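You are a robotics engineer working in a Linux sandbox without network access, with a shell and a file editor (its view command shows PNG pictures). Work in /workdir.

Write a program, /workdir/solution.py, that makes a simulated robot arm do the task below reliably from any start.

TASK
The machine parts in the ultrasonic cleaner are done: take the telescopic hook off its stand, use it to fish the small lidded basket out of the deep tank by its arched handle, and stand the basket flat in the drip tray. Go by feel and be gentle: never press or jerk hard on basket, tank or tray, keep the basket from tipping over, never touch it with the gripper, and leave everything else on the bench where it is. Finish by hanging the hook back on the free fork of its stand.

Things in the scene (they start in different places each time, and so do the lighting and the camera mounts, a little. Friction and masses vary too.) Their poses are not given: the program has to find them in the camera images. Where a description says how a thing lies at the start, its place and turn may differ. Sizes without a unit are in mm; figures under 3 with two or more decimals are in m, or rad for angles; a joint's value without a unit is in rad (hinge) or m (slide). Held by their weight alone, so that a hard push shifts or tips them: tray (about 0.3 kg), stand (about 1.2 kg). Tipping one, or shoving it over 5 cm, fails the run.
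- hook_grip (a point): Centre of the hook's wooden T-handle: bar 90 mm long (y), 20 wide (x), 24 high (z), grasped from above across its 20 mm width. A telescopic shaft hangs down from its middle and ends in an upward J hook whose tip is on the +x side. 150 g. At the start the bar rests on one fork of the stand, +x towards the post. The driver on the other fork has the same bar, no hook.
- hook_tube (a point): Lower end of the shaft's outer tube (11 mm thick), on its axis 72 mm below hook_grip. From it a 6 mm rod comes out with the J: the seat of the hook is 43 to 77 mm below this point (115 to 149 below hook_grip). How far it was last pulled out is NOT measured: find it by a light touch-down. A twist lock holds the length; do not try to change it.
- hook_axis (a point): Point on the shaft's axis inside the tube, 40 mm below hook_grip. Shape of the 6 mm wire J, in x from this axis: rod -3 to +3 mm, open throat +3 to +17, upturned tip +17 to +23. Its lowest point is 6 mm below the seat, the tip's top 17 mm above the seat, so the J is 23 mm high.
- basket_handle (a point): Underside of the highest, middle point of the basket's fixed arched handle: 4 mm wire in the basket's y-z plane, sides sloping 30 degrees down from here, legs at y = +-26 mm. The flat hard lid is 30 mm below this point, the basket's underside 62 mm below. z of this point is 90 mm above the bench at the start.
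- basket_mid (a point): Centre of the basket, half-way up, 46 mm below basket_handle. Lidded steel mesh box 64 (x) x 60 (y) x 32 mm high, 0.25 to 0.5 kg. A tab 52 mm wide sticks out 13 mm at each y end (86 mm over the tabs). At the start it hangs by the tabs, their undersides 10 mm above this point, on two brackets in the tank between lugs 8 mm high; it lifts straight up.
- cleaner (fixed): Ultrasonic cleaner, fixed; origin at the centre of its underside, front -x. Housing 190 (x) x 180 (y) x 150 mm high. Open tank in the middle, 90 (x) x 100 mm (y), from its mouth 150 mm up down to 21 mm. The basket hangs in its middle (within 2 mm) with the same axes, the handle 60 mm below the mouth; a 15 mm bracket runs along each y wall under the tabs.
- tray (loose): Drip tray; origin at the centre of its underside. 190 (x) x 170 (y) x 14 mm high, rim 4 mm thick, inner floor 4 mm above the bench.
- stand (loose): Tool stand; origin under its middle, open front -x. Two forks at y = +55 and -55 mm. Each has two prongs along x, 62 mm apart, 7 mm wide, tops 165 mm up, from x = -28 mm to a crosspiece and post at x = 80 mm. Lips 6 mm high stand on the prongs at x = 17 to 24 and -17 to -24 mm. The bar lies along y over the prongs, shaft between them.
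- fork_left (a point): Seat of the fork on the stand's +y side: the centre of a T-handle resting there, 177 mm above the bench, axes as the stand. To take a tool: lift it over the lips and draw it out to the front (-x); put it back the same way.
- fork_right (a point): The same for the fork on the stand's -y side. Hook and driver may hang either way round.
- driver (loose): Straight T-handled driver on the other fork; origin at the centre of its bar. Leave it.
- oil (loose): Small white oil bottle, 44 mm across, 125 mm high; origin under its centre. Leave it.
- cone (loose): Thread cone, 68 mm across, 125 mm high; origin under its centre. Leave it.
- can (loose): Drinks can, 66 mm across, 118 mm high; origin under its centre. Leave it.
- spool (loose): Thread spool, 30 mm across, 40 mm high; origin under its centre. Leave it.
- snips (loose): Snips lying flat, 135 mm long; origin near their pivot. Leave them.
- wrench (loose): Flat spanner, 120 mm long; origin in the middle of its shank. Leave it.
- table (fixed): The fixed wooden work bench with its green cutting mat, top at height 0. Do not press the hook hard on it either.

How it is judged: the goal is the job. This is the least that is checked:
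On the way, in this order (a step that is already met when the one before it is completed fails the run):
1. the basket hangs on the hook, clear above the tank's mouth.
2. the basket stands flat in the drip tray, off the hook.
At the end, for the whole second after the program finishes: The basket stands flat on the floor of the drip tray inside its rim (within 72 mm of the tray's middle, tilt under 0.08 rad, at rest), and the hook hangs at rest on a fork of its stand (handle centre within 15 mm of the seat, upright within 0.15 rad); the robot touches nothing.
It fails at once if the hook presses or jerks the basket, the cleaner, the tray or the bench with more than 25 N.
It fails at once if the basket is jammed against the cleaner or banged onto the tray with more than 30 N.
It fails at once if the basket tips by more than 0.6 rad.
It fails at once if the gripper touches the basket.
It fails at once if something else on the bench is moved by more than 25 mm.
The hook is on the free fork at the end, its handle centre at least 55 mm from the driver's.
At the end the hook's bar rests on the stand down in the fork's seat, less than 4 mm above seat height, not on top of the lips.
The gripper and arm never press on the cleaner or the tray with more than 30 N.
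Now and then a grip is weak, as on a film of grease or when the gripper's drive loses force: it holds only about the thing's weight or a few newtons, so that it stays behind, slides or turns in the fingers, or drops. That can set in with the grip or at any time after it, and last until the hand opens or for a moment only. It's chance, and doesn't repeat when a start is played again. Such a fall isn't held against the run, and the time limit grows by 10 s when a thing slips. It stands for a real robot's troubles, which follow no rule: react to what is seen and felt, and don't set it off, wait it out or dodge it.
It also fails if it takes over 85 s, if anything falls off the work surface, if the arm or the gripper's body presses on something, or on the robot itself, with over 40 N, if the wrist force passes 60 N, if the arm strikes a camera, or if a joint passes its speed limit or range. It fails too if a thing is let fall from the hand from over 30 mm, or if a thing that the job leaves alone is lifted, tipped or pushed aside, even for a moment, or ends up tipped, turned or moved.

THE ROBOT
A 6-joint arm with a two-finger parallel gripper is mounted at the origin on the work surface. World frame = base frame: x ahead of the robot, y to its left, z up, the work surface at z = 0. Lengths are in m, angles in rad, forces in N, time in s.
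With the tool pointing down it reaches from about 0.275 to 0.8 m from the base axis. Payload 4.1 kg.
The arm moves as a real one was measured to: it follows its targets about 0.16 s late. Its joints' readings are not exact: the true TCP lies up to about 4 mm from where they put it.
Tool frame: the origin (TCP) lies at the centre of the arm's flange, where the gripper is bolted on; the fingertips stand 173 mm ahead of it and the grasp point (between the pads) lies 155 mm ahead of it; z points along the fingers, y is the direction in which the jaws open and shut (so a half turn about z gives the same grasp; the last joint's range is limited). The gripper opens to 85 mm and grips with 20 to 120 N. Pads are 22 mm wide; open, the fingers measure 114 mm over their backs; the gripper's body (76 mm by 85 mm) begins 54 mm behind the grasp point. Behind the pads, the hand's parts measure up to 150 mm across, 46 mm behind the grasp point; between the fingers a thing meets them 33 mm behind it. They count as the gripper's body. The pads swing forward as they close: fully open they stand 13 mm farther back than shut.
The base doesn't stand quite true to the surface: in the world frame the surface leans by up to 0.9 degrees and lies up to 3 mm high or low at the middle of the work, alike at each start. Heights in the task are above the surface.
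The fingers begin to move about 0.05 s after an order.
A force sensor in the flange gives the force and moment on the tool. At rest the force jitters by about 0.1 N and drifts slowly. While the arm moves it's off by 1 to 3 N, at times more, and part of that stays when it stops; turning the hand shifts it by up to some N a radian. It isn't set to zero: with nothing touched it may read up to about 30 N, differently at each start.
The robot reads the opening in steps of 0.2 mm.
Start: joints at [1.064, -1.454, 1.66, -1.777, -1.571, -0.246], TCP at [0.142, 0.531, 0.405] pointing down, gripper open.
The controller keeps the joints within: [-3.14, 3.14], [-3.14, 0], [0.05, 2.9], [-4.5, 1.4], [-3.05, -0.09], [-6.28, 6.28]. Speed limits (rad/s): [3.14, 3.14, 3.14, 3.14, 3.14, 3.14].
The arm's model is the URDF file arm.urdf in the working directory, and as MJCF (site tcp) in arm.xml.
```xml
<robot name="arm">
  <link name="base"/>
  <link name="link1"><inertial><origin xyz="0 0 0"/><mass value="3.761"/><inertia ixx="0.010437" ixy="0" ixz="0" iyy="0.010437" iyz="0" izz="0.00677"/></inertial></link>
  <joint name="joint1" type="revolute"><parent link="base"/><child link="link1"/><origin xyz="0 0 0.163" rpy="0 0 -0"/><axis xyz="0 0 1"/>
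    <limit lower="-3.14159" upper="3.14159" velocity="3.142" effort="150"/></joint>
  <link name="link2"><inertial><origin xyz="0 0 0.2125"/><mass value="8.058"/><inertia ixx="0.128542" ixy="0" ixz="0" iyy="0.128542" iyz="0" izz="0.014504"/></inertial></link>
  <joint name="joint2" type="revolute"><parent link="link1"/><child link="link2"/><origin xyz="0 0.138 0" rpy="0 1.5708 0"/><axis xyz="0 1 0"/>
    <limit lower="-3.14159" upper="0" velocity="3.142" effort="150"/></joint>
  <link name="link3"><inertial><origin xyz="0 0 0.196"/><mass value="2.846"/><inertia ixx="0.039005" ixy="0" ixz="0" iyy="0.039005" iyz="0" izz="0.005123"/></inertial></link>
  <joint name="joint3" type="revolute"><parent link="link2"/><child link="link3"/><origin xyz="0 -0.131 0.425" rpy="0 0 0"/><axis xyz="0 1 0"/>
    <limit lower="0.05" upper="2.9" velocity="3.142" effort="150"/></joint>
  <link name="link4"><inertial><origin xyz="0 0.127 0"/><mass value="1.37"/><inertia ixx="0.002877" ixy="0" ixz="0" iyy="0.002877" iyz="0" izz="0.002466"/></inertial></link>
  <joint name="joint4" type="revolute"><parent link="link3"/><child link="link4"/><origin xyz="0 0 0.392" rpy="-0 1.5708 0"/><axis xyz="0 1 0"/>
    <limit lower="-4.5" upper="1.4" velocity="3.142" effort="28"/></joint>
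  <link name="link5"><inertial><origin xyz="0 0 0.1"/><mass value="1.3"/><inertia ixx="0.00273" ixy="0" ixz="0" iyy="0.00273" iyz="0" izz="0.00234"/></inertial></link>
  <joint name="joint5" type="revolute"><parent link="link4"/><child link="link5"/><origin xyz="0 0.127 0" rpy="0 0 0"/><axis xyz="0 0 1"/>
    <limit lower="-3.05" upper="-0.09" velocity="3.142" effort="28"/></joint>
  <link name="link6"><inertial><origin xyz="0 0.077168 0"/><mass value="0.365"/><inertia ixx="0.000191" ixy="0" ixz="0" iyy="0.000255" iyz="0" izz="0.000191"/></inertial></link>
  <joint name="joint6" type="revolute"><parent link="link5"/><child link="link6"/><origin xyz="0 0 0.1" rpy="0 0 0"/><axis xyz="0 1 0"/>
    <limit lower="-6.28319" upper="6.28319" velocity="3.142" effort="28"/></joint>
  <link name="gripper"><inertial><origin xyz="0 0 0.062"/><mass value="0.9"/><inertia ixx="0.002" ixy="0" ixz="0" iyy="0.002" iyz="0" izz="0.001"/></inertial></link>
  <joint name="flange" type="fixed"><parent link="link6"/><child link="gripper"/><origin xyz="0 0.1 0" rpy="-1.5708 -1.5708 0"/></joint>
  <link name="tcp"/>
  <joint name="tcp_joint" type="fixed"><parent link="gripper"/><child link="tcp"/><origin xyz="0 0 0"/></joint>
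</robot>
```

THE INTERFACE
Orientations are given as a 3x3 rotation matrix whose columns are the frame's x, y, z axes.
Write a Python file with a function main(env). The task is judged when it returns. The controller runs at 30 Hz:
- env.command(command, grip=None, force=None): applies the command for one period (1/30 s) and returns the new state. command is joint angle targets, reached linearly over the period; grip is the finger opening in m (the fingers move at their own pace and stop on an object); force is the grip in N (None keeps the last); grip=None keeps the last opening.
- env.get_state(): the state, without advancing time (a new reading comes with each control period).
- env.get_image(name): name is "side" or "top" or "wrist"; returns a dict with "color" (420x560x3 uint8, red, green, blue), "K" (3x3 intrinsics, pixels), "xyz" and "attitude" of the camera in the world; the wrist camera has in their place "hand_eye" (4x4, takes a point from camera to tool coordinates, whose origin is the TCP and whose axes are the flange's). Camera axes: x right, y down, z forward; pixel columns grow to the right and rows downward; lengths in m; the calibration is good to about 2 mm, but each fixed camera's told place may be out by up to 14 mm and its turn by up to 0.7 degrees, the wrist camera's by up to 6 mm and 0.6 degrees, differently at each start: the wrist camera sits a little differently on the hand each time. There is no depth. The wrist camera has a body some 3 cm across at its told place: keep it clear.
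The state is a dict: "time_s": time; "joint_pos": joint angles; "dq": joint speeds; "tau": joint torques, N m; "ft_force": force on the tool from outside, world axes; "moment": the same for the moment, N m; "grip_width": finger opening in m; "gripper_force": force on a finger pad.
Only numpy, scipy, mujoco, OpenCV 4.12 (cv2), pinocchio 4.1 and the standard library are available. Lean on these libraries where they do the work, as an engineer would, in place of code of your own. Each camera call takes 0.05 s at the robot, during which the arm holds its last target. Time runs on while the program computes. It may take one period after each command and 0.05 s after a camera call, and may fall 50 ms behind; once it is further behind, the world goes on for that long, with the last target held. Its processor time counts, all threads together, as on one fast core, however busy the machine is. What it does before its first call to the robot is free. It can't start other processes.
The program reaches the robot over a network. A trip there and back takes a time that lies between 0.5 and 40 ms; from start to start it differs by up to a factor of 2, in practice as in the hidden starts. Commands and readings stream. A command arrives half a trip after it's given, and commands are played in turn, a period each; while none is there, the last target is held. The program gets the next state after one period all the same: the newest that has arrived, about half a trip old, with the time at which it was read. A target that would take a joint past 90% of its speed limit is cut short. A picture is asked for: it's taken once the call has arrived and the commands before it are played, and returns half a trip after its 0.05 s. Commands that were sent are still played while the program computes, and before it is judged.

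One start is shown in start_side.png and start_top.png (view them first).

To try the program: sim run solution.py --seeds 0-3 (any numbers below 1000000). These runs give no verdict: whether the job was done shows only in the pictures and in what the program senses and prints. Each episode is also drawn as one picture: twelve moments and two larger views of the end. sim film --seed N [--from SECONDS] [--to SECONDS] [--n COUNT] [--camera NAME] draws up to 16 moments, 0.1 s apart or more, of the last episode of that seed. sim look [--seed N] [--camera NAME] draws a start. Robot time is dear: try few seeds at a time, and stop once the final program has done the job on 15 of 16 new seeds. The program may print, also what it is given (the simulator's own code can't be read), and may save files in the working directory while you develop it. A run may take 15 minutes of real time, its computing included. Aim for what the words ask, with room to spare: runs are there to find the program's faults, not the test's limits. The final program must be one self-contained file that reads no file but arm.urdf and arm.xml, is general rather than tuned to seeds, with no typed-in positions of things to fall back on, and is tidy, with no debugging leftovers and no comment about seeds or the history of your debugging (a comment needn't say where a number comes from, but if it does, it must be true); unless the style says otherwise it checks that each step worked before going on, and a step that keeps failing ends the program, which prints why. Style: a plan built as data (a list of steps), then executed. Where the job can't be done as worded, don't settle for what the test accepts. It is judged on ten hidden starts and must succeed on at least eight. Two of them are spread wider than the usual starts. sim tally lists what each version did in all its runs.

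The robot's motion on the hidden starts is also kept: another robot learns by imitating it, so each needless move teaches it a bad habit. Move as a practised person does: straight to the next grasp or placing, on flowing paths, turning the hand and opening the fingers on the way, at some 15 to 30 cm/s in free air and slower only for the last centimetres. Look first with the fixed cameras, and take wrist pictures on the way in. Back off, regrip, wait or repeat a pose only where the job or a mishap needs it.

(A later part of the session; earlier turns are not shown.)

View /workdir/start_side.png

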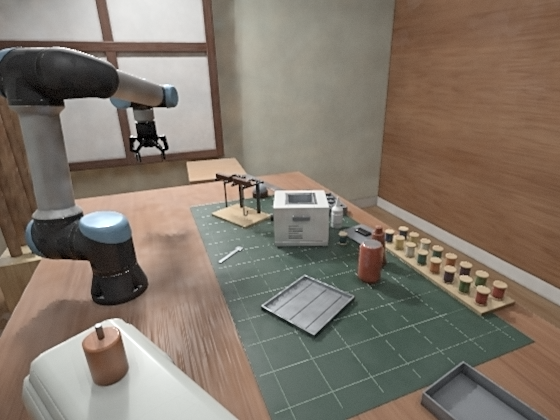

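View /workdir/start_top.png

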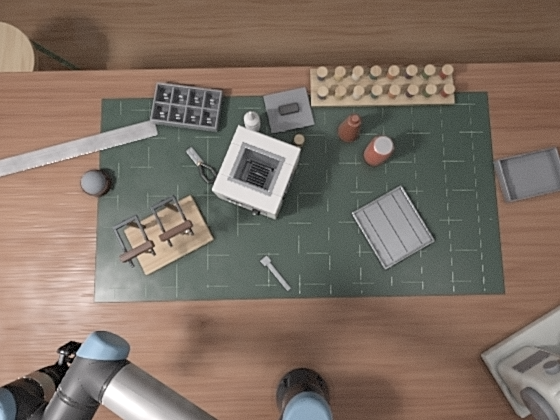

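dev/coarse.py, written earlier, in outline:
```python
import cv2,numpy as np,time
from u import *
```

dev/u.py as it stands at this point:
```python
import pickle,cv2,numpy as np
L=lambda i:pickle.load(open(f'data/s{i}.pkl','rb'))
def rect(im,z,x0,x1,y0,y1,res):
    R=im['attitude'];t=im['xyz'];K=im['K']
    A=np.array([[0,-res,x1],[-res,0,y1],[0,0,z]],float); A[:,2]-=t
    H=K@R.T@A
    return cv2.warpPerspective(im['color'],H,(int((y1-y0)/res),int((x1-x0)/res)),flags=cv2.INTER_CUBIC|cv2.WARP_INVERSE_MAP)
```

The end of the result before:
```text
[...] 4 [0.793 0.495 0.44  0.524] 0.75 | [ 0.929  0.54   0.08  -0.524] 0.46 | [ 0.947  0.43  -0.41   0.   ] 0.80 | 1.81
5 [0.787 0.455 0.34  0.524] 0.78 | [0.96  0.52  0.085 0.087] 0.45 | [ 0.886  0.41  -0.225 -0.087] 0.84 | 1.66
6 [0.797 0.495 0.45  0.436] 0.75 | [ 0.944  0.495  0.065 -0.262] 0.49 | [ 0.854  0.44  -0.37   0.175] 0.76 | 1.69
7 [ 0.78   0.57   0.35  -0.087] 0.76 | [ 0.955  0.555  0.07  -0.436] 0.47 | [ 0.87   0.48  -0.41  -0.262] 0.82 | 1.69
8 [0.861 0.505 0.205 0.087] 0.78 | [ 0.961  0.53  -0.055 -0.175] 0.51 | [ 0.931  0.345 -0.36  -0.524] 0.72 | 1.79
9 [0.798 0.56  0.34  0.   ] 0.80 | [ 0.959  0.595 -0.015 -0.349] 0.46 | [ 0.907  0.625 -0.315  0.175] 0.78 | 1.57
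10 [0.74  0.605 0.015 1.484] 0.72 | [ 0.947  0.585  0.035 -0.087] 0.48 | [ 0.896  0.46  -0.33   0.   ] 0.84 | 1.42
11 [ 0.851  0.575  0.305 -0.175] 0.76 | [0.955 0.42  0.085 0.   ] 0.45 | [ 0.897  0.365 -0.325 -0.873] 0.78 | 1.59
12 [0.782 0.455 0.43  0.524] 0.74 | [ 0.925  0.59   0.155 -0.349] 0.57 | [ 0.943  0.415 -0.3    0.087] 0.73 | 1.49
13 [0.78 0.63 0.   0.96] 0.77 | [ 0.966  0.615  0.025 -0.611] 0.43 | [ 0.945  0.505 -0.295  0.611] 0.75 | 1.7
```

```bash
cd /workdir; cat > dev/t1.py <<'E'
from coarse import *
np.set_printoptions(precision=2,suppress=True,linewidth=200)
for i in range(14):
    d=L(i);im=d['top']
    r=[find_rects(im,z,s)[0] for z,s in ((.012,[(.15,.22)]),(.15,[(.19,.18),(.09,.1)]),(.014,[(.19,.17)]))]
    pts=[(r[0][1]-.04,r[0][2]-.03,.012),(r[1][1]+.072,r[1][2],.15),(r[2][1],r[2][2],.014),(.33,-.1,0),(.2,.2,0)]
    o=[]
    for p in pts:
        c=im['K']@im['attitude'].T@(np.array(p)-im['xyz']);u,v=(c[:2]/c[2]).astype(int)
        c=np.median(im['color'][v-3:v+4,u-3:u+4].reshape(-1,3),0); o.append(f'{c[1]:4.0f} {np.log(c[0]/c[1]):5.2f} {np.log(c[2]/c[1]):5.2f} |')
    print(i,*o)
E
python dev/t1.py
```

```text
0  188  0.15 -0.13 |  216  0.02 -0.01 |  172  0.01  0.01 |  103 -0.10 -0.08 |  116  0.28 -0.20 |
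1  152  0.17 -0.20 |  219  0.00 -0.05 |  139  0.00  0.00 |   67 -0.11 -0.09 |  121  0.26 -0.18 |
2  170  0.17 -0.17 |  207  0.02 -0.00 |  160  0.02  0.01 |   94 -0.11 -0.08 |  134  0.26 -0.21 |
3  191  0.13 -0.15 |  212  0.01 -0.03 |  129  0.03  0.02 |  103 -0.09 -0.07 |  128  0.23 -0.18 |
4  193  0.14 -0.14 |  212  0.02 -0.01 |  134  0.04  0.03 |   96 -0.10 -0.08 |  137  0.25 -0.18 |
5  175  0.12 -0.16 |  215  0.01 -0.00 |  144  0.03  0.04 |   61 -0.12 -0.09 |  118  0.23 -0.19 |
6  195  0.15 -0.15 |  202  0.02 -0.01 |  149  0.04  0.03 |  109 -0.06 -0.07 |  163  0.21 -0.17 |
7  185  0.16 -0.16 |  221  0.02  0.00 |  136  0.01  0.00 |   97 -0.10 -0.07 |  123  0.24 -0.16 |
8  186  0.15 -0.14 |  212  0.02 -0.04 |  169  0.01  0.02 |  101 -0.09 -0.08 |  126  0.23 -0.17 |
9  165  0.18 -0.17 |  205  0.04 -0.02 |  153  0.01 -0.01 |   91 -0.10 -0.10 |  129  0.24 -0.19 |
10  118  0.01  0.03 |  214  0.02 -0.01 |  140  0.01  0.04 |  102 -0.06 -0.07 |  140  0.25 -0.17 |
11  168  0.17 -0.18 |  212  0.01 -0.04 |  163  0.01 -0.01 |   64 -0.10 -0.10 |  133  0.25 -0.21 |
12  164  0.16 -0.16 |  230  0.01 -0.01 |  172 -0.01 -0.01 |   94 -0.12 -0.08 |  108  0.27 -0.20 |
13  174 -0.01 -0.01 |  202  0.00 -0.01 |  163 -0.01 -0.01 |   90 -0.11 -0.08 |  113  0.25 -0.18 |
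```

```bash
cd /workdir; cat > dev/base.py <<'E'
from collections import deque
import cv2, numpy as np, pinocchio as pin
from scipy import fft
from scipy.spatial.transform import Rotation
cv2.setNumThreads(1)
DT=1/30
HAND=np.array([[0,1,0,0],[1,0,0,0],[0,0,-1,.155],[0,0,0,1.]])
def matrix(p):
    T=np.eye(4); T[:3,3]=p[:3]; T[:3,:3]=Rotation.from_euler('ZYX',p[3:6]).as_matrix(); return T
def at(p,x=0,y=0,z=0):
    o=np.array(p,float); o[:3]=(matrix(p)@[x,y,z,1])[:3]; return o
class Arm:
    def __init__(s,env):
        s.env=env; s.model=pin.buildModelFromUrdf('arm.urdf'); s.data=s.model.createData(); s.fid=s.model.getFrameId('tcp')
        s.state=env.get_state(); s.q=np.array(s.state['joint_pos']); T=s.fk(s.q)@HAND
        s.goal=np.r_[T[:3,3],Rotation.from_matrix(T[:3,:3]).as_euler('ZYX')]
        k=np.convolve(np.ones(11),np.ones(3)); s.k=k/k.sum(); s.buf=deque([s.goal]*len(k),len(k)); s.cmd=s.goal
        s.grip=None; s.force=None; s.log=[]
    def fk(s,q):
        pin.framesForwardKinematics(s.model,s.data,np.asarray(q)); return s.data.oMf[s.fid].homogeneous
    def ik(s,p):
        T=pin.SE3(matrix(p)@np.linalg.inv(HAND)); q=s.q.copy()
        for _ in range(10):
            e=pin.log6(pin.SE3(s.fk(q)).actInv(T)).vector
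            if abs(e).max()<1e-6: break
            q+=np.linalg.solve(pin.computeFrameJacobian(s.model,s.data,q,s.fid),e)
        return q
    def tick(s):
        s.buf.append(s.goal); s.cmd=s.k@np.array(s.buf); s.q=s.ik(s.cmd)
        s.state=s.env.command(s.q,s.grip,s.force); s.log.append((s.cmd,s.state,(s.fk(s.state['joint_pos'])@HAND)[:3,3]))
    def go(s,p,v=.25,until=None):
        a=s.goal; n=max(1,int(np.ceil(max(np.linalg.norm(p[:3]-a[:3])/v,abs(p[3:]-a[3:]).max()/1.2)/DT)))
        for i in range(n):
            s.goal=a+(p-a)*(i+1)/n; s.tick()
            if until and until(): s.goal=s.cmd; s.buf.extend([s.cmd]*len(s.k)); return True
    def wait(s,n=22):
        for _ in range(n): s.tick()
    def shot(s):
        a=s.state; im=s.env.get_image('wrist'); b=s.env.get_state(); im['tcp']=s.fk(b['joint_pos']); im['a']=a; im['b']=b; return im

CELL=.005; X0=.1; Y0=-.8; GRID=(180,320); YAWS=np.radians(np.arange(-90,90,5))
def templates(sizes,inner):
    i,j=[(np.arange(n)+n//2)%n-n//2 for n in GRID]; X,Y=np.meshgrid(i*CELL,j*CELL,indexing='ij'); out=[]
    for yaw in YAWS:
        c,s=np.cos(yaw),np.sin(yaw); u=abs(c*X+s*Y); v=abs(-s*X+c*Y)
        ex=sum(np.maximum(0,1-abs(u-a/2)/CELL)*(v<b*.46) for a,b in sizes); ey=sum(np.maximum(0,1-abs(v-b/2)/CELL)*(u<a*.46) for a,b in sizes)
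        e=(ex-ey)/(ex+ey).sum(); f=(u<sizes[0][0]/2)&(v<sizes[0][1]/2); f=f/f.sum()
        out.append([fft.rfft2(np.float32(k)) for k in (e*np.cos(2*yaw),e*np.sin(2*yaw),f)])
    return np.array(out)
def find_rect(im,z,tm,hue,avoid=()):
    R=im['attitude'];t=im['xyz'];K=im['K']
    A=np.array([[0,CELL,X0],[CELL,0,Y0],[0,0,z]],float); A[:,2]-=t
    img=cv2.GaussianBlur(np.sqrt(im['color'].astype(np.float32)+1),(0,0),.9)
    P=cv2.warpPerspective(img,K@R.T@A,GRID[::-1],flags=cv2.INTER_LINEAR|cv2.WARP_INVERSE_MAP,borderMode=cv2.BORDER_REPLICATE)
    gx=cv2.Sobel(P,-1,0,1)/8; gy=cv2.Sobel(P,-1,1,0)/8
    m=(gx*gx+gy*gy).sum(2)+.3**2; a=(gx*gx-gy*gy).sum(2)/m; b=2*(gx*gy).sum(2)/m
    h=np.exp(-((2*np.log(P[...,0]/P[...,1])-hue)/.07)**2)
    F=np.array([fft.rfft2(np.float32(x)) for x in (a,b,.6*h)])
    S=fft.irfft2((tm*F).sum(1),GRID)
    X,Y=np.meshgrid(X0+CELL*np.arange(GRID[0]),Y0+CELL*np.arange(GRID[1]),indexing='ij')
    ok=(np.hypot(X,Y)>.25)&(np.hypot(X,Y)<.85)
    for p in avoid: ok&=np.hypot(X-p[0],Y-p[1])>.14
    S*=ok
    k,i,j=np.unravel_index(S.argmax(),S.shape); v=S.max()
    S[:,max(i-12,0):i+12,max(j-12,0):j+12]=0
    return np.array([X[i,j],Y[i,j],0,YAWS[k],0,0]),v,S.max()
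TM=[templates([(.19,.18),(.09,.1)],0),templates([(.15,.22)],0),templates([(.19,.17)],0)]
def coarse(im):
    c=find_rect(im,.15,TM[0],.02); s=find_rect(im,.012,TM[1],.155,[c[0]]); t=find_rect(im,.014,TM[2],.02,[c[0],s[0]])
    return c,s,t
E
cat > dev/t1.py <<'E'
from base import *; from u import *; import time
np.set_printoptions(precision=3,suppress=True,linewidth=200)
for i in range(14):
    t=time.process_time(); r=coarse(L(i)['top']); print(i,*[f'{x[0][[0,1,3]]} {x[1]:.2f} {x[2]:.2f}|' for x in r],round(time.process_time()-t,2))
E
python dev/t1.py
```

```text
0 [ 0.49  -0.025 -0.175] 1.54 0.87| [ 0.495  0.21  -0.087] 1.34 0.97| [ 0.425 -0.39  -0.785] 1.52 0.71| 0.96
1 [ 0.49  -0.06   0.175] 1.48 0.84| [0.44  0.405 0.436] 1.33 0.66| [ 0.57  -0.355  0.175] 1.45 0.75| 0.09
2 [ 0.61  -0.035 -0.524] 1.52 0.90| [0.445 0.235 0.349] 1.32 0.77| [ 0.395 -0.38  -0.436] 1.45 0.78| 0.1
3 [ 0.545 -0.1   -0.349] 1.53 0.89| [0.45  0.43  0.611] 1.21 0.86| [ 0.4   -0.44  -0.436] 1.41 0.79| 0.15
4 [ 0.54   0.08  -0.524] 1.51 0.96| [0.495 0.44  0.524] 1.25 0.93| [ 0.43 -0.41  0.  ] 1.52 0.85| 0.13
5 [0.52  0.085 0.087] 1.53 0.89| [0.455 0.34  0.524] 1.17 0.72| [ 0.41  -0.225 -0.087] 1.49 0.72| 0.1
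6 [ 0.495  0.065 -0.262] 1.52 0.89| [0.495 0.45  0.436] 1.30 0.81| [ 0.44  -0.37   0.175] 1.40 0.85| 0.08
7 [ 0.555  0.07  -0.436] 1.56 0.84| [0.57 0.35 0.  ] 1.28 0.85| [ 0.48  -0.41  -0.262] 1.44 0.78| 0.08
8 [ 0.53  -0.055 -0.175] 1.55 0.85| [0.505 0.205 0.087] 1.34 0.91| [ 0.345 -0.36  -0.524] 1.49 0.77| 0.08
9 [ 0.595 -0.015 -0.349] 1.54 0.90| [0.56 0.34 0.  ] 1.27 0.78| [ 0.625 -0.315  0.175] 1.49 0.76| 0.08
10 [ 0.585  0.035 -0.087] 1.54 0.87| [0.43  0.435 0.785] 1.22 0.83| [ 0.46 -0.33  0.  ] 1.47 0.88| 0.11
11 [0.42  0.085 0.   ] 1.56 0.90| [ 0.575  0.305 -0.175] 1.32 0.80| [ 0.37  -0.325 -0.873] 1.48 0.71| 0.09
12 [ 0.59   0.155 -0.436] 1.47 0.81| [0.455 0.43  0.524] 1.27 0.78| [ 0.415 -0.3    0.087] 1.47 0.71| 0.14
13 [ 0.615  0.025 -0.611] 1.51 0.77| [0.43  0.295 0.262] 1.27 0.74| [ 0.505 -0.3    0.611] 1.40 0.77| 0.1
```

```bash
cd /workdir; cat > dev/r1.py <<'E'
import sys,pickle; sys.path.insert(0,'dev')
from base import *
def main(env):
    top=env.get_image('top'); A=Arm(env); ims=[A.shot()]
    c,s,t=[x[0] for x in coarse(top)]
    print(A.goal,c,s,t)
    for p in (at(s,-.06,.14,.26),at(s,-.03,.09,.26),at(s,0,.055,.25),at(s,0,-.055,.25),at(s,.05,0,.25)):
        A.go(p); A.wait(); ims.append(A.shot())
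    A.grip=.02
    A.go(at(s,0,0,.33)); A.go(at(c,-.033,0,.33)); A.wait(); ims.append(A.shot())
    A.go(at(c,-.033,0,.25)); A.wait(); ims.append(A.shot())
    A.go(at(t,0,0,.25)); A.wait(); ims.append(A.shot())
    pickle.dump(dict(ims=ims,top=top,c=c,s=s,t=t,log=A.log),open(f'data/r1_{int(top["xyz"][0]*1e7)}.pkl','wb'))
E
sim run dev/r1.py --seeds 1-2; python - <<'E'
import pickle,cv2,glob,numpy as np
for k,f in enumerate(sorted(glob.glob('data/r1_*'))):
    ims=[i['color'][:,:,::-1] for i in pickle.load(open(f,'rb'))['ims']]
    cv2.imwrite(f'pics/a{k}.png',np.vstack([np.hstack(ims[i*3:i*3+3]) for i in range(3)]))
E
```

View /workdir/pics/a0.png

View /workdir/pics/a1.png

```text
seed 1: ran (14.42 s, 0.64 s of it while the program computed)
  peaks (forces smoothed over 0.04 s; joint_speed as a share of its limit): {'wrist_N': 1.0, 'joint_speed': 0.4}
  printed:
    [ 1.41803404e-01  5.31383611e-01  2.49699531e-01 -2.60800654e-01
     -3.41738312e-06 -1.60958488e-05] [ 0.49       -0.06        0.          0.17453293  0.          0.        ] [0.44       0.405      0.         0.43633231 0.         0.        ] [ 0.57       -0.355       0.          0.17453293  0.          0.        ]
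seed 2: ran (14.57 s, 0.76 s of it while the program computed)
  peaks (forces smoothed over 0.04 s; joint_speed as a share of its limit): {'wrist_N': 1.15, 'joint_speed': 0.34}
  printed:
    [ 1.41801656e-01  5.31387346e-01  2.49705335e-01 -2.60788653e-01
     -1.79792993e-05 -7.38088489e-06] [ 0.61       -0.035       0.         -0.52359878  0.          0.        ] [0.445      0.235      0.         0.34906585 0.         0.        ] [ 0.395      -0.38        0.         -0.43633231  0.          0.        ]
seed 1 drawn, picture: /workdir/pics/film_16_1.png
seed 2 drawn, picture: /workdir/pics/film_16_2.png
2 run
```

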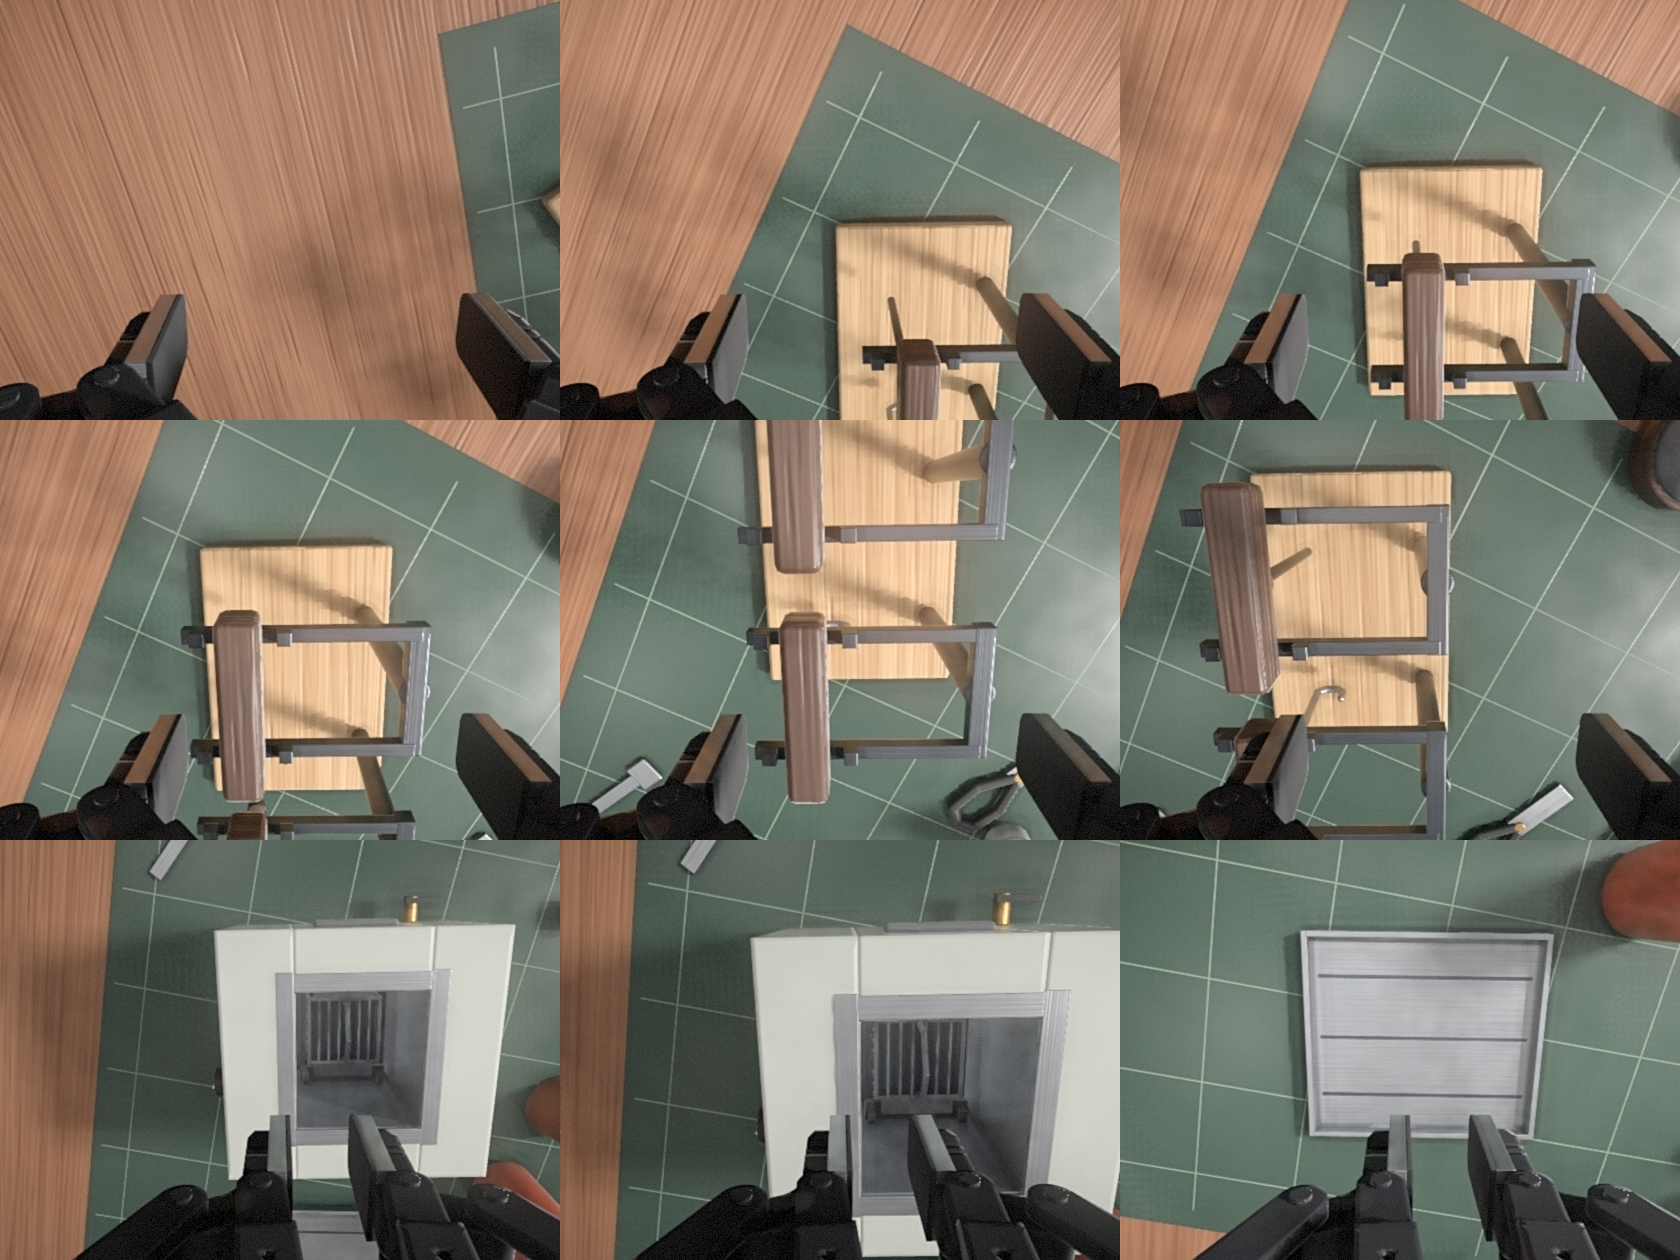

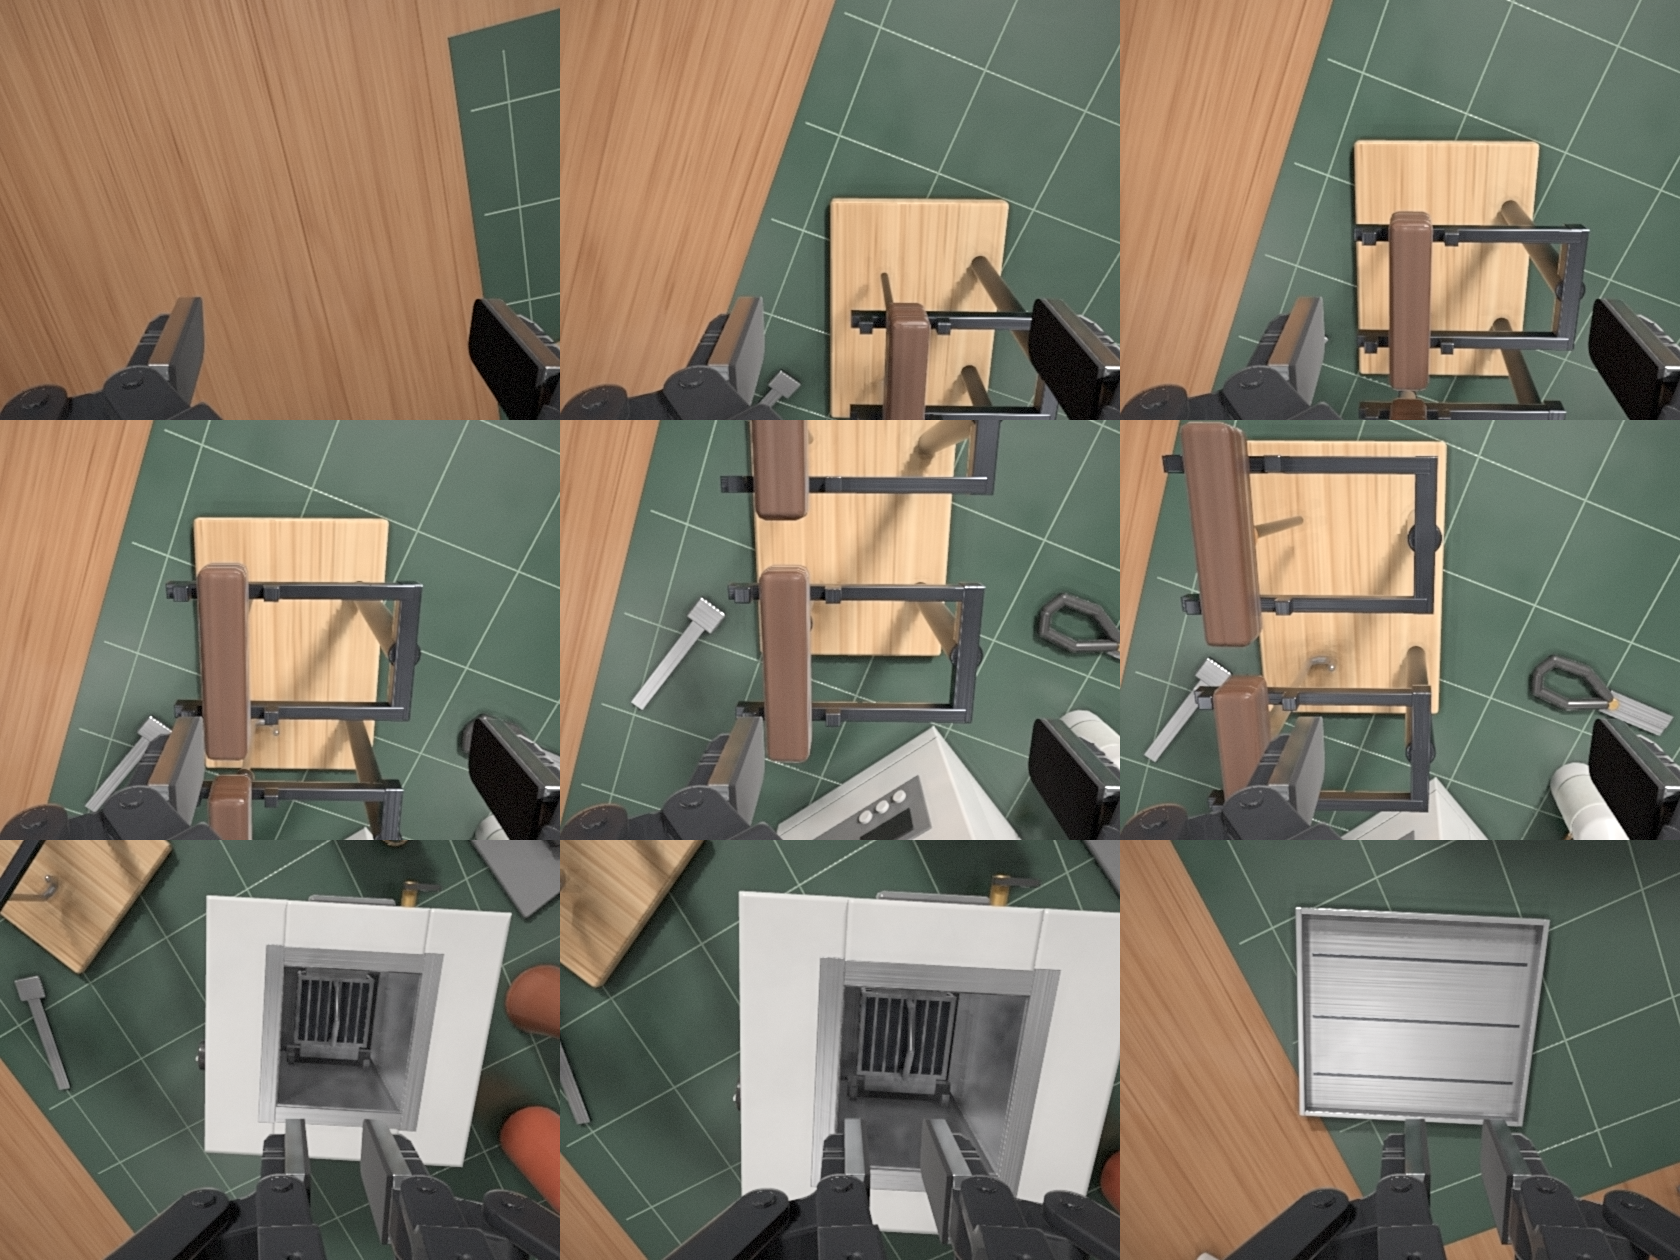

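```bash
cd /workdir; cat > dev/t2.py <<'E'
from base import *; import pickle,glob
def rectw(im,pose,z,x0,x1,y0,y1,res):
    T=np.linalg.inv(matrix(pose))@im['tcp']@im['hand_eye']
    A=np.array([[res,0,x0],[0,-res,y1],[0,0,z]],float); A[:,2]-=T[:3,3]
    return cv2.warpPerspective(im['color'],im['K']@T[:3,:3].T@A,(round((x1-x0)/res),round((y1-y0)/res)),flags=cv2.INTER_CUBIC|cv2.WARP_INVERSE_MAP)[:,:,::-1]
d=pickle.load(open(sorted(glob.glob('data/r1_*'))[0],'rb'))
a=[rectw(d['ims'][5],d['s'],.165,-.1,.1,-.12,.13,.00025),rectw(d['ims'][3],d['s'],.012,-.1,.1,-.12,.13,.00025)]
b=[rectw(d['ims'][6],d['c'],.15,-.1,.1,-.1,.1,.00025),rectw(d['ims'][7],d['c'],.06,-.1,.1,-.1,.1,.00025)]
cv2.imwrite('pics/z.png',np.vstack([np.hstack(a),np.hstack(b)]))
E
python dev/t2.py
```

View /workdir/pics/z.png

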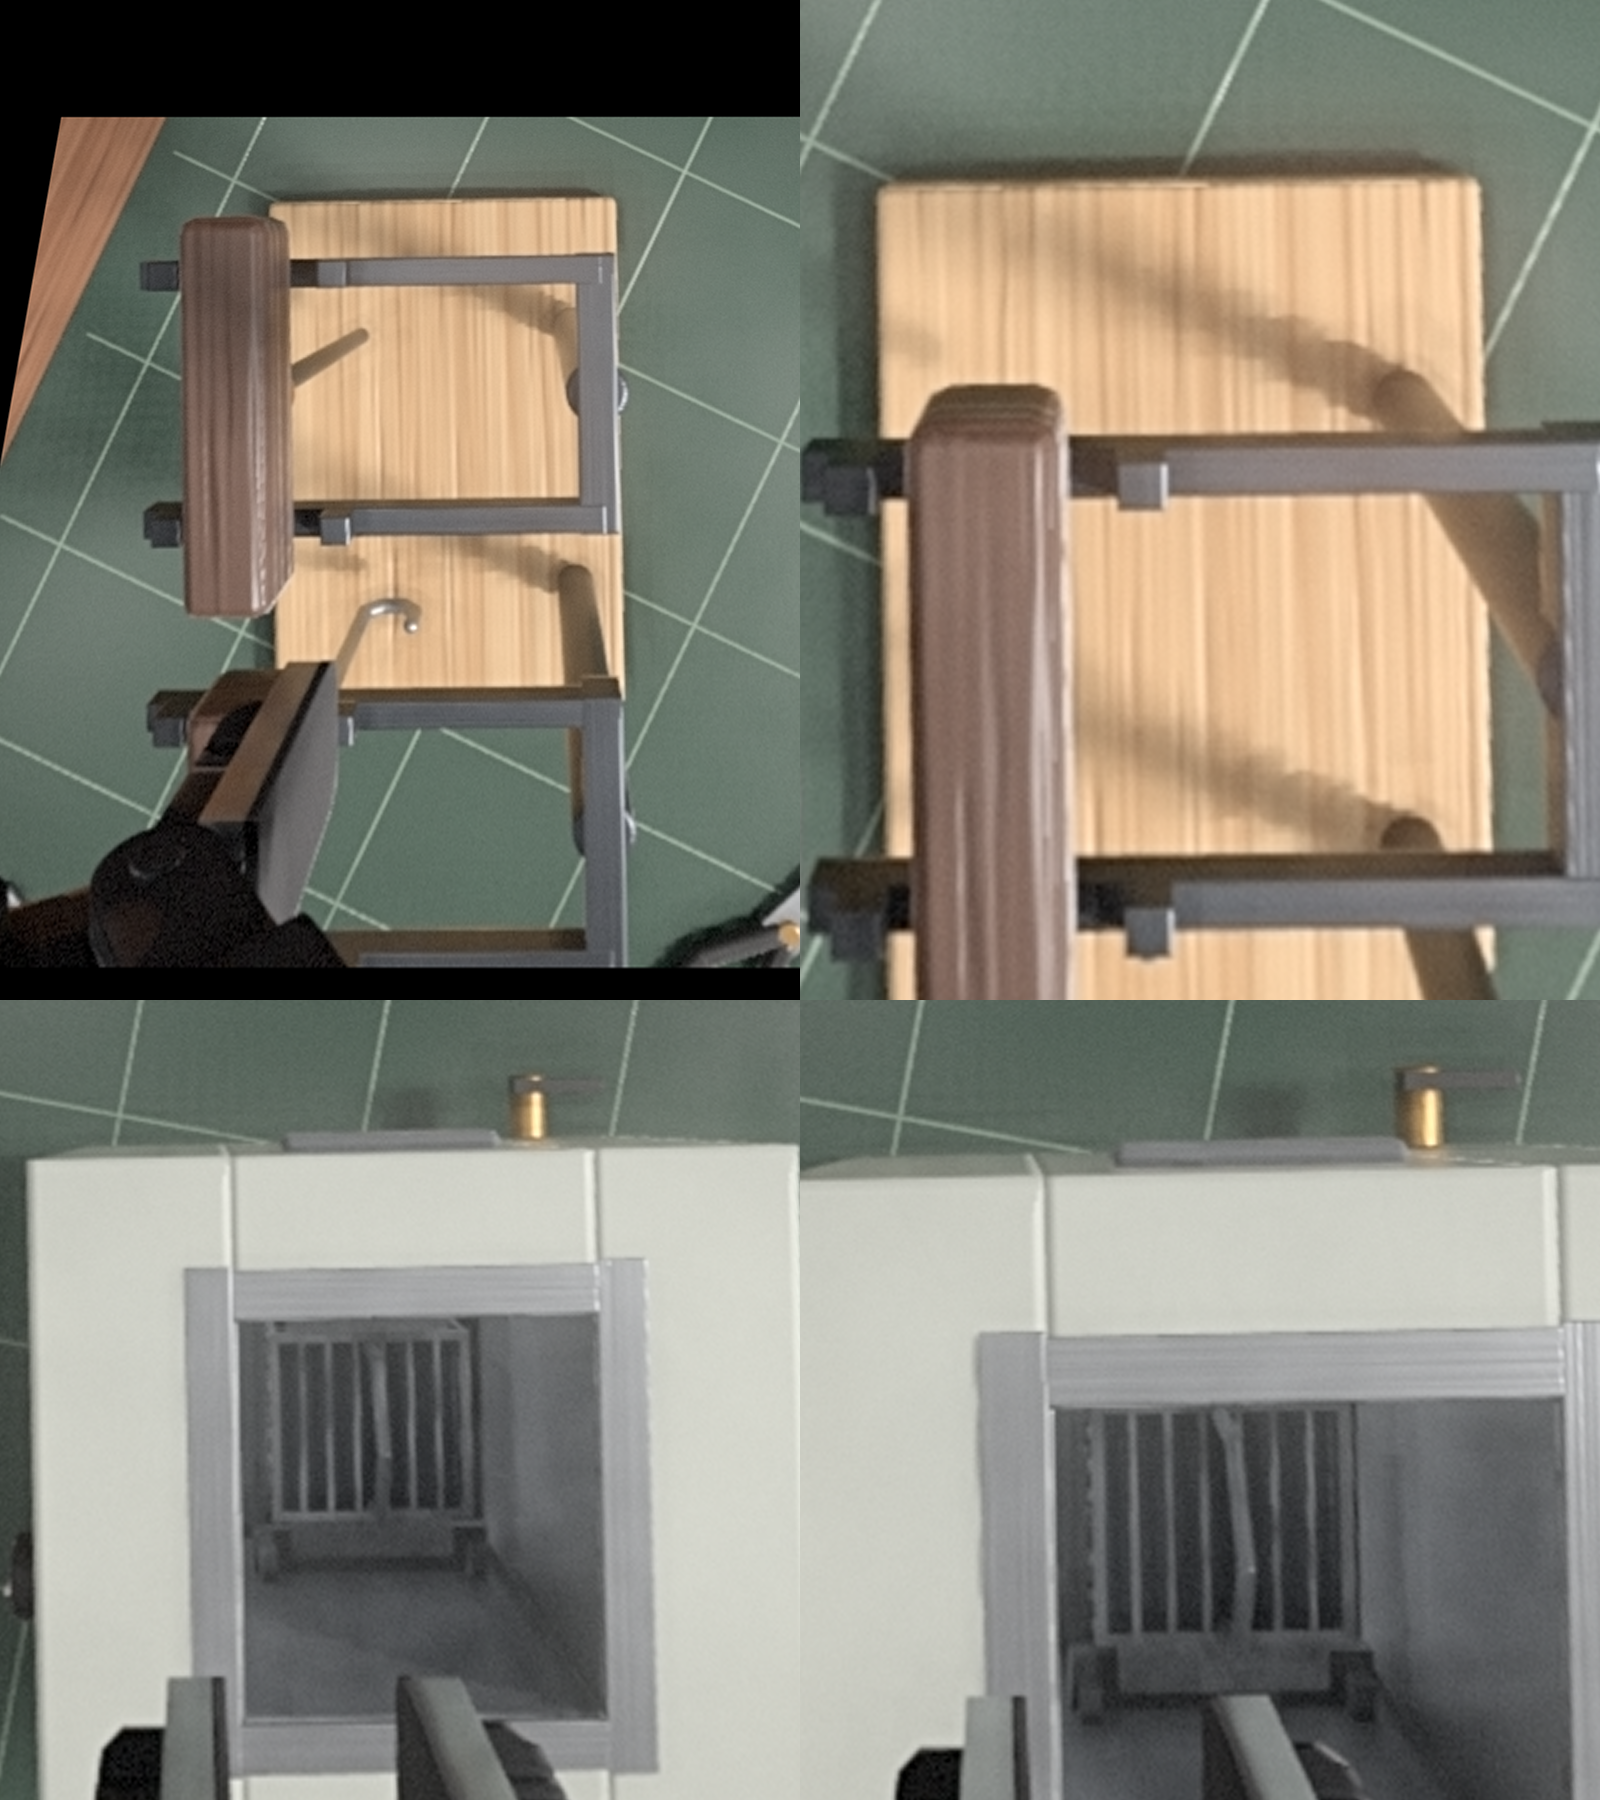

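```bash
cd /workdir; cat > dev/fit.py <<'E'
from base import *
from scipy.optimize import least_squares
def box(x,y,z,r=0): return np.array([x[0],y[0],z[0],x[1],y[1],z[1],r])/1000
def outline(boxes,eye,step=.005):
    P,D=[],[]
    for b in boxes:
        r=b[6]; lim=np.array([b[:3]+r,b[3:6]-r]); front=np.array([eye<lim[0],eye>lim[1]])
        for a in range(3):
            i,j=(a+1)%3,(a+2)%3; n=int((lim[1,a]-lim[0,a])/step)
            for si in (0,1):
                for sj in (0,1):
                    if n<1 or front[si,i]==front[sj,j]: continue
                    p=np.empty((n,3)); p[:,a]=lim[0,a]+(np.arange(n)+.5)/n*(lim[1,a]-lim[0,a]); p[:,i]=lim[si,i]; p[:,j]=lim[sj,j]
                    d=np.eye(3)[a]; o=np.cross(d,p[0]-eye); o/=np.linalg.norm(o); o*=np.sign(o[i]*(si-.5)+o[j]*(sj-.5))
                    P.append(p+r*o); D.append(np.tile(d,(n,1)))
    return np.vstack(P),np.vstack(D)
def hidden(P,eye,boxes,grow=0):
    boxes=np.array(boxes); inv=1/(P-eye+1e-12)[:,None]; g=grow-.6*boxes[:,6:]
    a=(boxes[:,:3]-g-eye)*inv; b=(boxes[:,3:6]+g-eye)*inv
    return (np.minimum(a,b).max(2)<np.minimum(np.maximum(a,b).min(2),1)).any(1)
def lines(segs,step=.005):
    P,D=[],[]
    for a,b in np.array(segs)/1000:
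        l=np.linalg.norm(b-a); n=max(int(l/step),1); P.append(a+np.outer((np.arange(n)+.5)/n,b-a)); D.append(np.tile((b-a)/l,(n,1)))
    return np.vstack(P),np.vstack(D)
def rectangle(x,y,z):
    c=[(x/2,y/2,z),(-x/2,y/2,z),(-x/2,-y/2,z),(x/2,-y/2,z)]; return [(c[i-1],c[i]) for i in range(4)]
def tf(T,P): return P@T[:3,:3].T+T[:3,3]
def proj(K,T,P):
    c=tf(T,P)@K.T; return c[:,:2]/c[:,2:]
def prep(im): return cv2.GaussianBlur(np.sqrt(im['color'].astype(np.float32)+4),(0,0),.7)
def profiles(img,uv,n,r):
    s=np.arange(-r-1,r+2,dtype=np.float32); g=np.float32(uv[:,None]+s[:,None]*n[:,None])
    p=cv2.remap(img,g[...,0],g[...,1],cv2.INTER_LINEAR,borderMode=cv2.BORDER_REPLICATE)
    return np.linalg.norm(p[:,2:]-p[:,:-2],axis=2)
def normals(K,T,P,D):
    uv=proj(K,T,P); t=proj(K,T,P+1e-3*D)-uv; t/=np.linalg.norm(t,axis=1)[:,None]; return uv,t[:,::-1]*[1,-1]
def match(img,K,T,P,D,r):
    uv,n=normals(K,T,P,D); g=profiles(img,uv,n,r+1); s=np.arange(-r,r+1)
    c=g[:,1:-1]; peak=(c>=g[:,2:])&(c>=g[:,:-2]); k=(np.sqrt(c)*peak*np.exp(-.5*(s/r)**2)).argmax(1); i=np.arange(len(P))
    a,b,c=g[i,k],g[i,k+1],g[i,k+2]; ok=peak[i,k]&(b>.7)&(uv>3).all(1)&(uv<[556,416]).all(1)
    off=s[k]+.5*(a-c)/np.minimum(a-2*b+c,-1e-6)
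    return ok,n,(uv*n).sum(1)+off
def search(img,K,T,P,D,span,step):
    uv,n=normals(K,T,P,D); J=np.stack([((proj(K,T,P+1e-3*e)-uv)*n).sum(1)*1e3 for e in np.eye(3)[:2]],1)
    g=np.arange(-span,span+1e-9,step); G=np.stack(np.meshgrid(g,g),-1).reshape(-1,2); s=J@G.T; r=int(abs(s).max())+1
    p=profiles(img,uv,n,r); p=cv2.blur(p*p/(p*p+1.5),(3,1))
    return G[np.take_along_axis(p,np.rint(s).astype(int)+r,1).sum(0).argmax()]
def delta(x):
    T=np.eye(4); T[:3,3]=x[:3]; T[:3,:3]=cv2.Rodrigues(np.asarray(x[3:6],float))[0]; return T
inv=np.linalg.inv
def draw(im,T,P,ok=None,s=2,o=None):
    if o is None: o=cv2.resize(im['color'][:,:,::-1],None,fx=s,fy=s,interpolation=cv2.INTER_CUBIC)
    for i,u in enumerate(proj(im['K'],T,P)):
        cv2.circle(o,tuple(int(v) for v in np.rint(((u+.5)*s-.5)*4)),5,(0,255,0) if ok is None or ok[i] else (0,0,255),-1,shift=2)
    return o
def pads(w=85.4,tip=160,hw=11):
    S=[]
    for s in (-1,1):
        y=s*w/2; S+=[((-hw+3,y,tip),(hw-3,y,tip)),((-hw,y,tip-3),(-hw,y,tip-14)),((hw,y+s*2,tip),(hw,y+s*6,tip))]
    return lines(S,.001)
def fit_pads(im,P,D,sig=(.004,)*3+(1e-5,)*3):
    img=prep(im);K=im['K']; T0=inv(im['hand_eye']); x=np.zeros(6); x[:2]=search(img,K,T0,P,D,.008,.0005)
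    for r in (8,4,2):
        ok,n,d=match(img,K,T0@delta(x),P,D,r)
        f=lambda x:np.r_[((proj(K,T0@delta(x),P)*n).sum(1)-d)[ok],x/sig]
        res=least_squares(f,x,loss='soft_l1',x_scale=sig); x=res.x
    return x,res.fun[:-6],ok
E
cat > dev/t3.py <<'E'
from fit import *; from u import L
np.set_printoptions(precision=2,suppress=True,linewidth=200)
P,D=pads(); X=[];o=[]
for i in range(14):
    im=L(i)['wrist']; x,r,ok=fit_pads(im,P,D); X.append(x); print(i,x[:3]*1e3,r.std(),ok.mean())
    if i<6:o.append(draw(im,inv(im['hand_eye'])@delta(x),P,ok,3)[800:,300:])
print(np.mean(X,0)*1e3,np.std(X,0)*1e3); cv2.imwrite('pics/z.png',np.vstack(o[:4]))
E
python dev/t3.py
```

View /workdir/pics/z.png

```text
0 [-2.51  1.11 -0.71] 0.19122165700075494 0.9
1 [-1.73 -4.77 -0.19] 0.2616184463141231 0.9
2 [-4.21  0.11  1.09] 0.18234718113317583 0.9
3 [ 0.96 -0.5  -1.66] 0.13085463004939715 0.9
4 [ 1.38 -0.19  2.02] 0.7182687510901921 0.8
5 [4.51 0.61 2.9 ] 0.2526475590779661 0.8833333333333333
6 [ 0.63  1.05 -3.53] 0.1565584445805286 0.9
7 [ 0.57 -2.43 -0.74] 0.1579792016406453 0.9
8 [-1.3  -2.95 -0.8 ] 0.22218613888938143 0.9
9 [ 0.48  1.66 -0.96] 0.1927493330637484 0.85
10 [-2.96 -4.53  3.61] 0.39336718728347514 0.9166666666666666
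11 [-4.45  1.01  2.08] 0.39070784375328355 0.9166666666666666
12 [ 2.42 -1.26 -3.09] 0.21340375357957408 0.9
13 [ 0.19  2.27 -2.19] 0.1655125985751324 0.9
[-0.43 -0.63 -0.16  0.   -0.   -0.  ] [2.46 2.17 2.12 0.   0.   0.  ]
```

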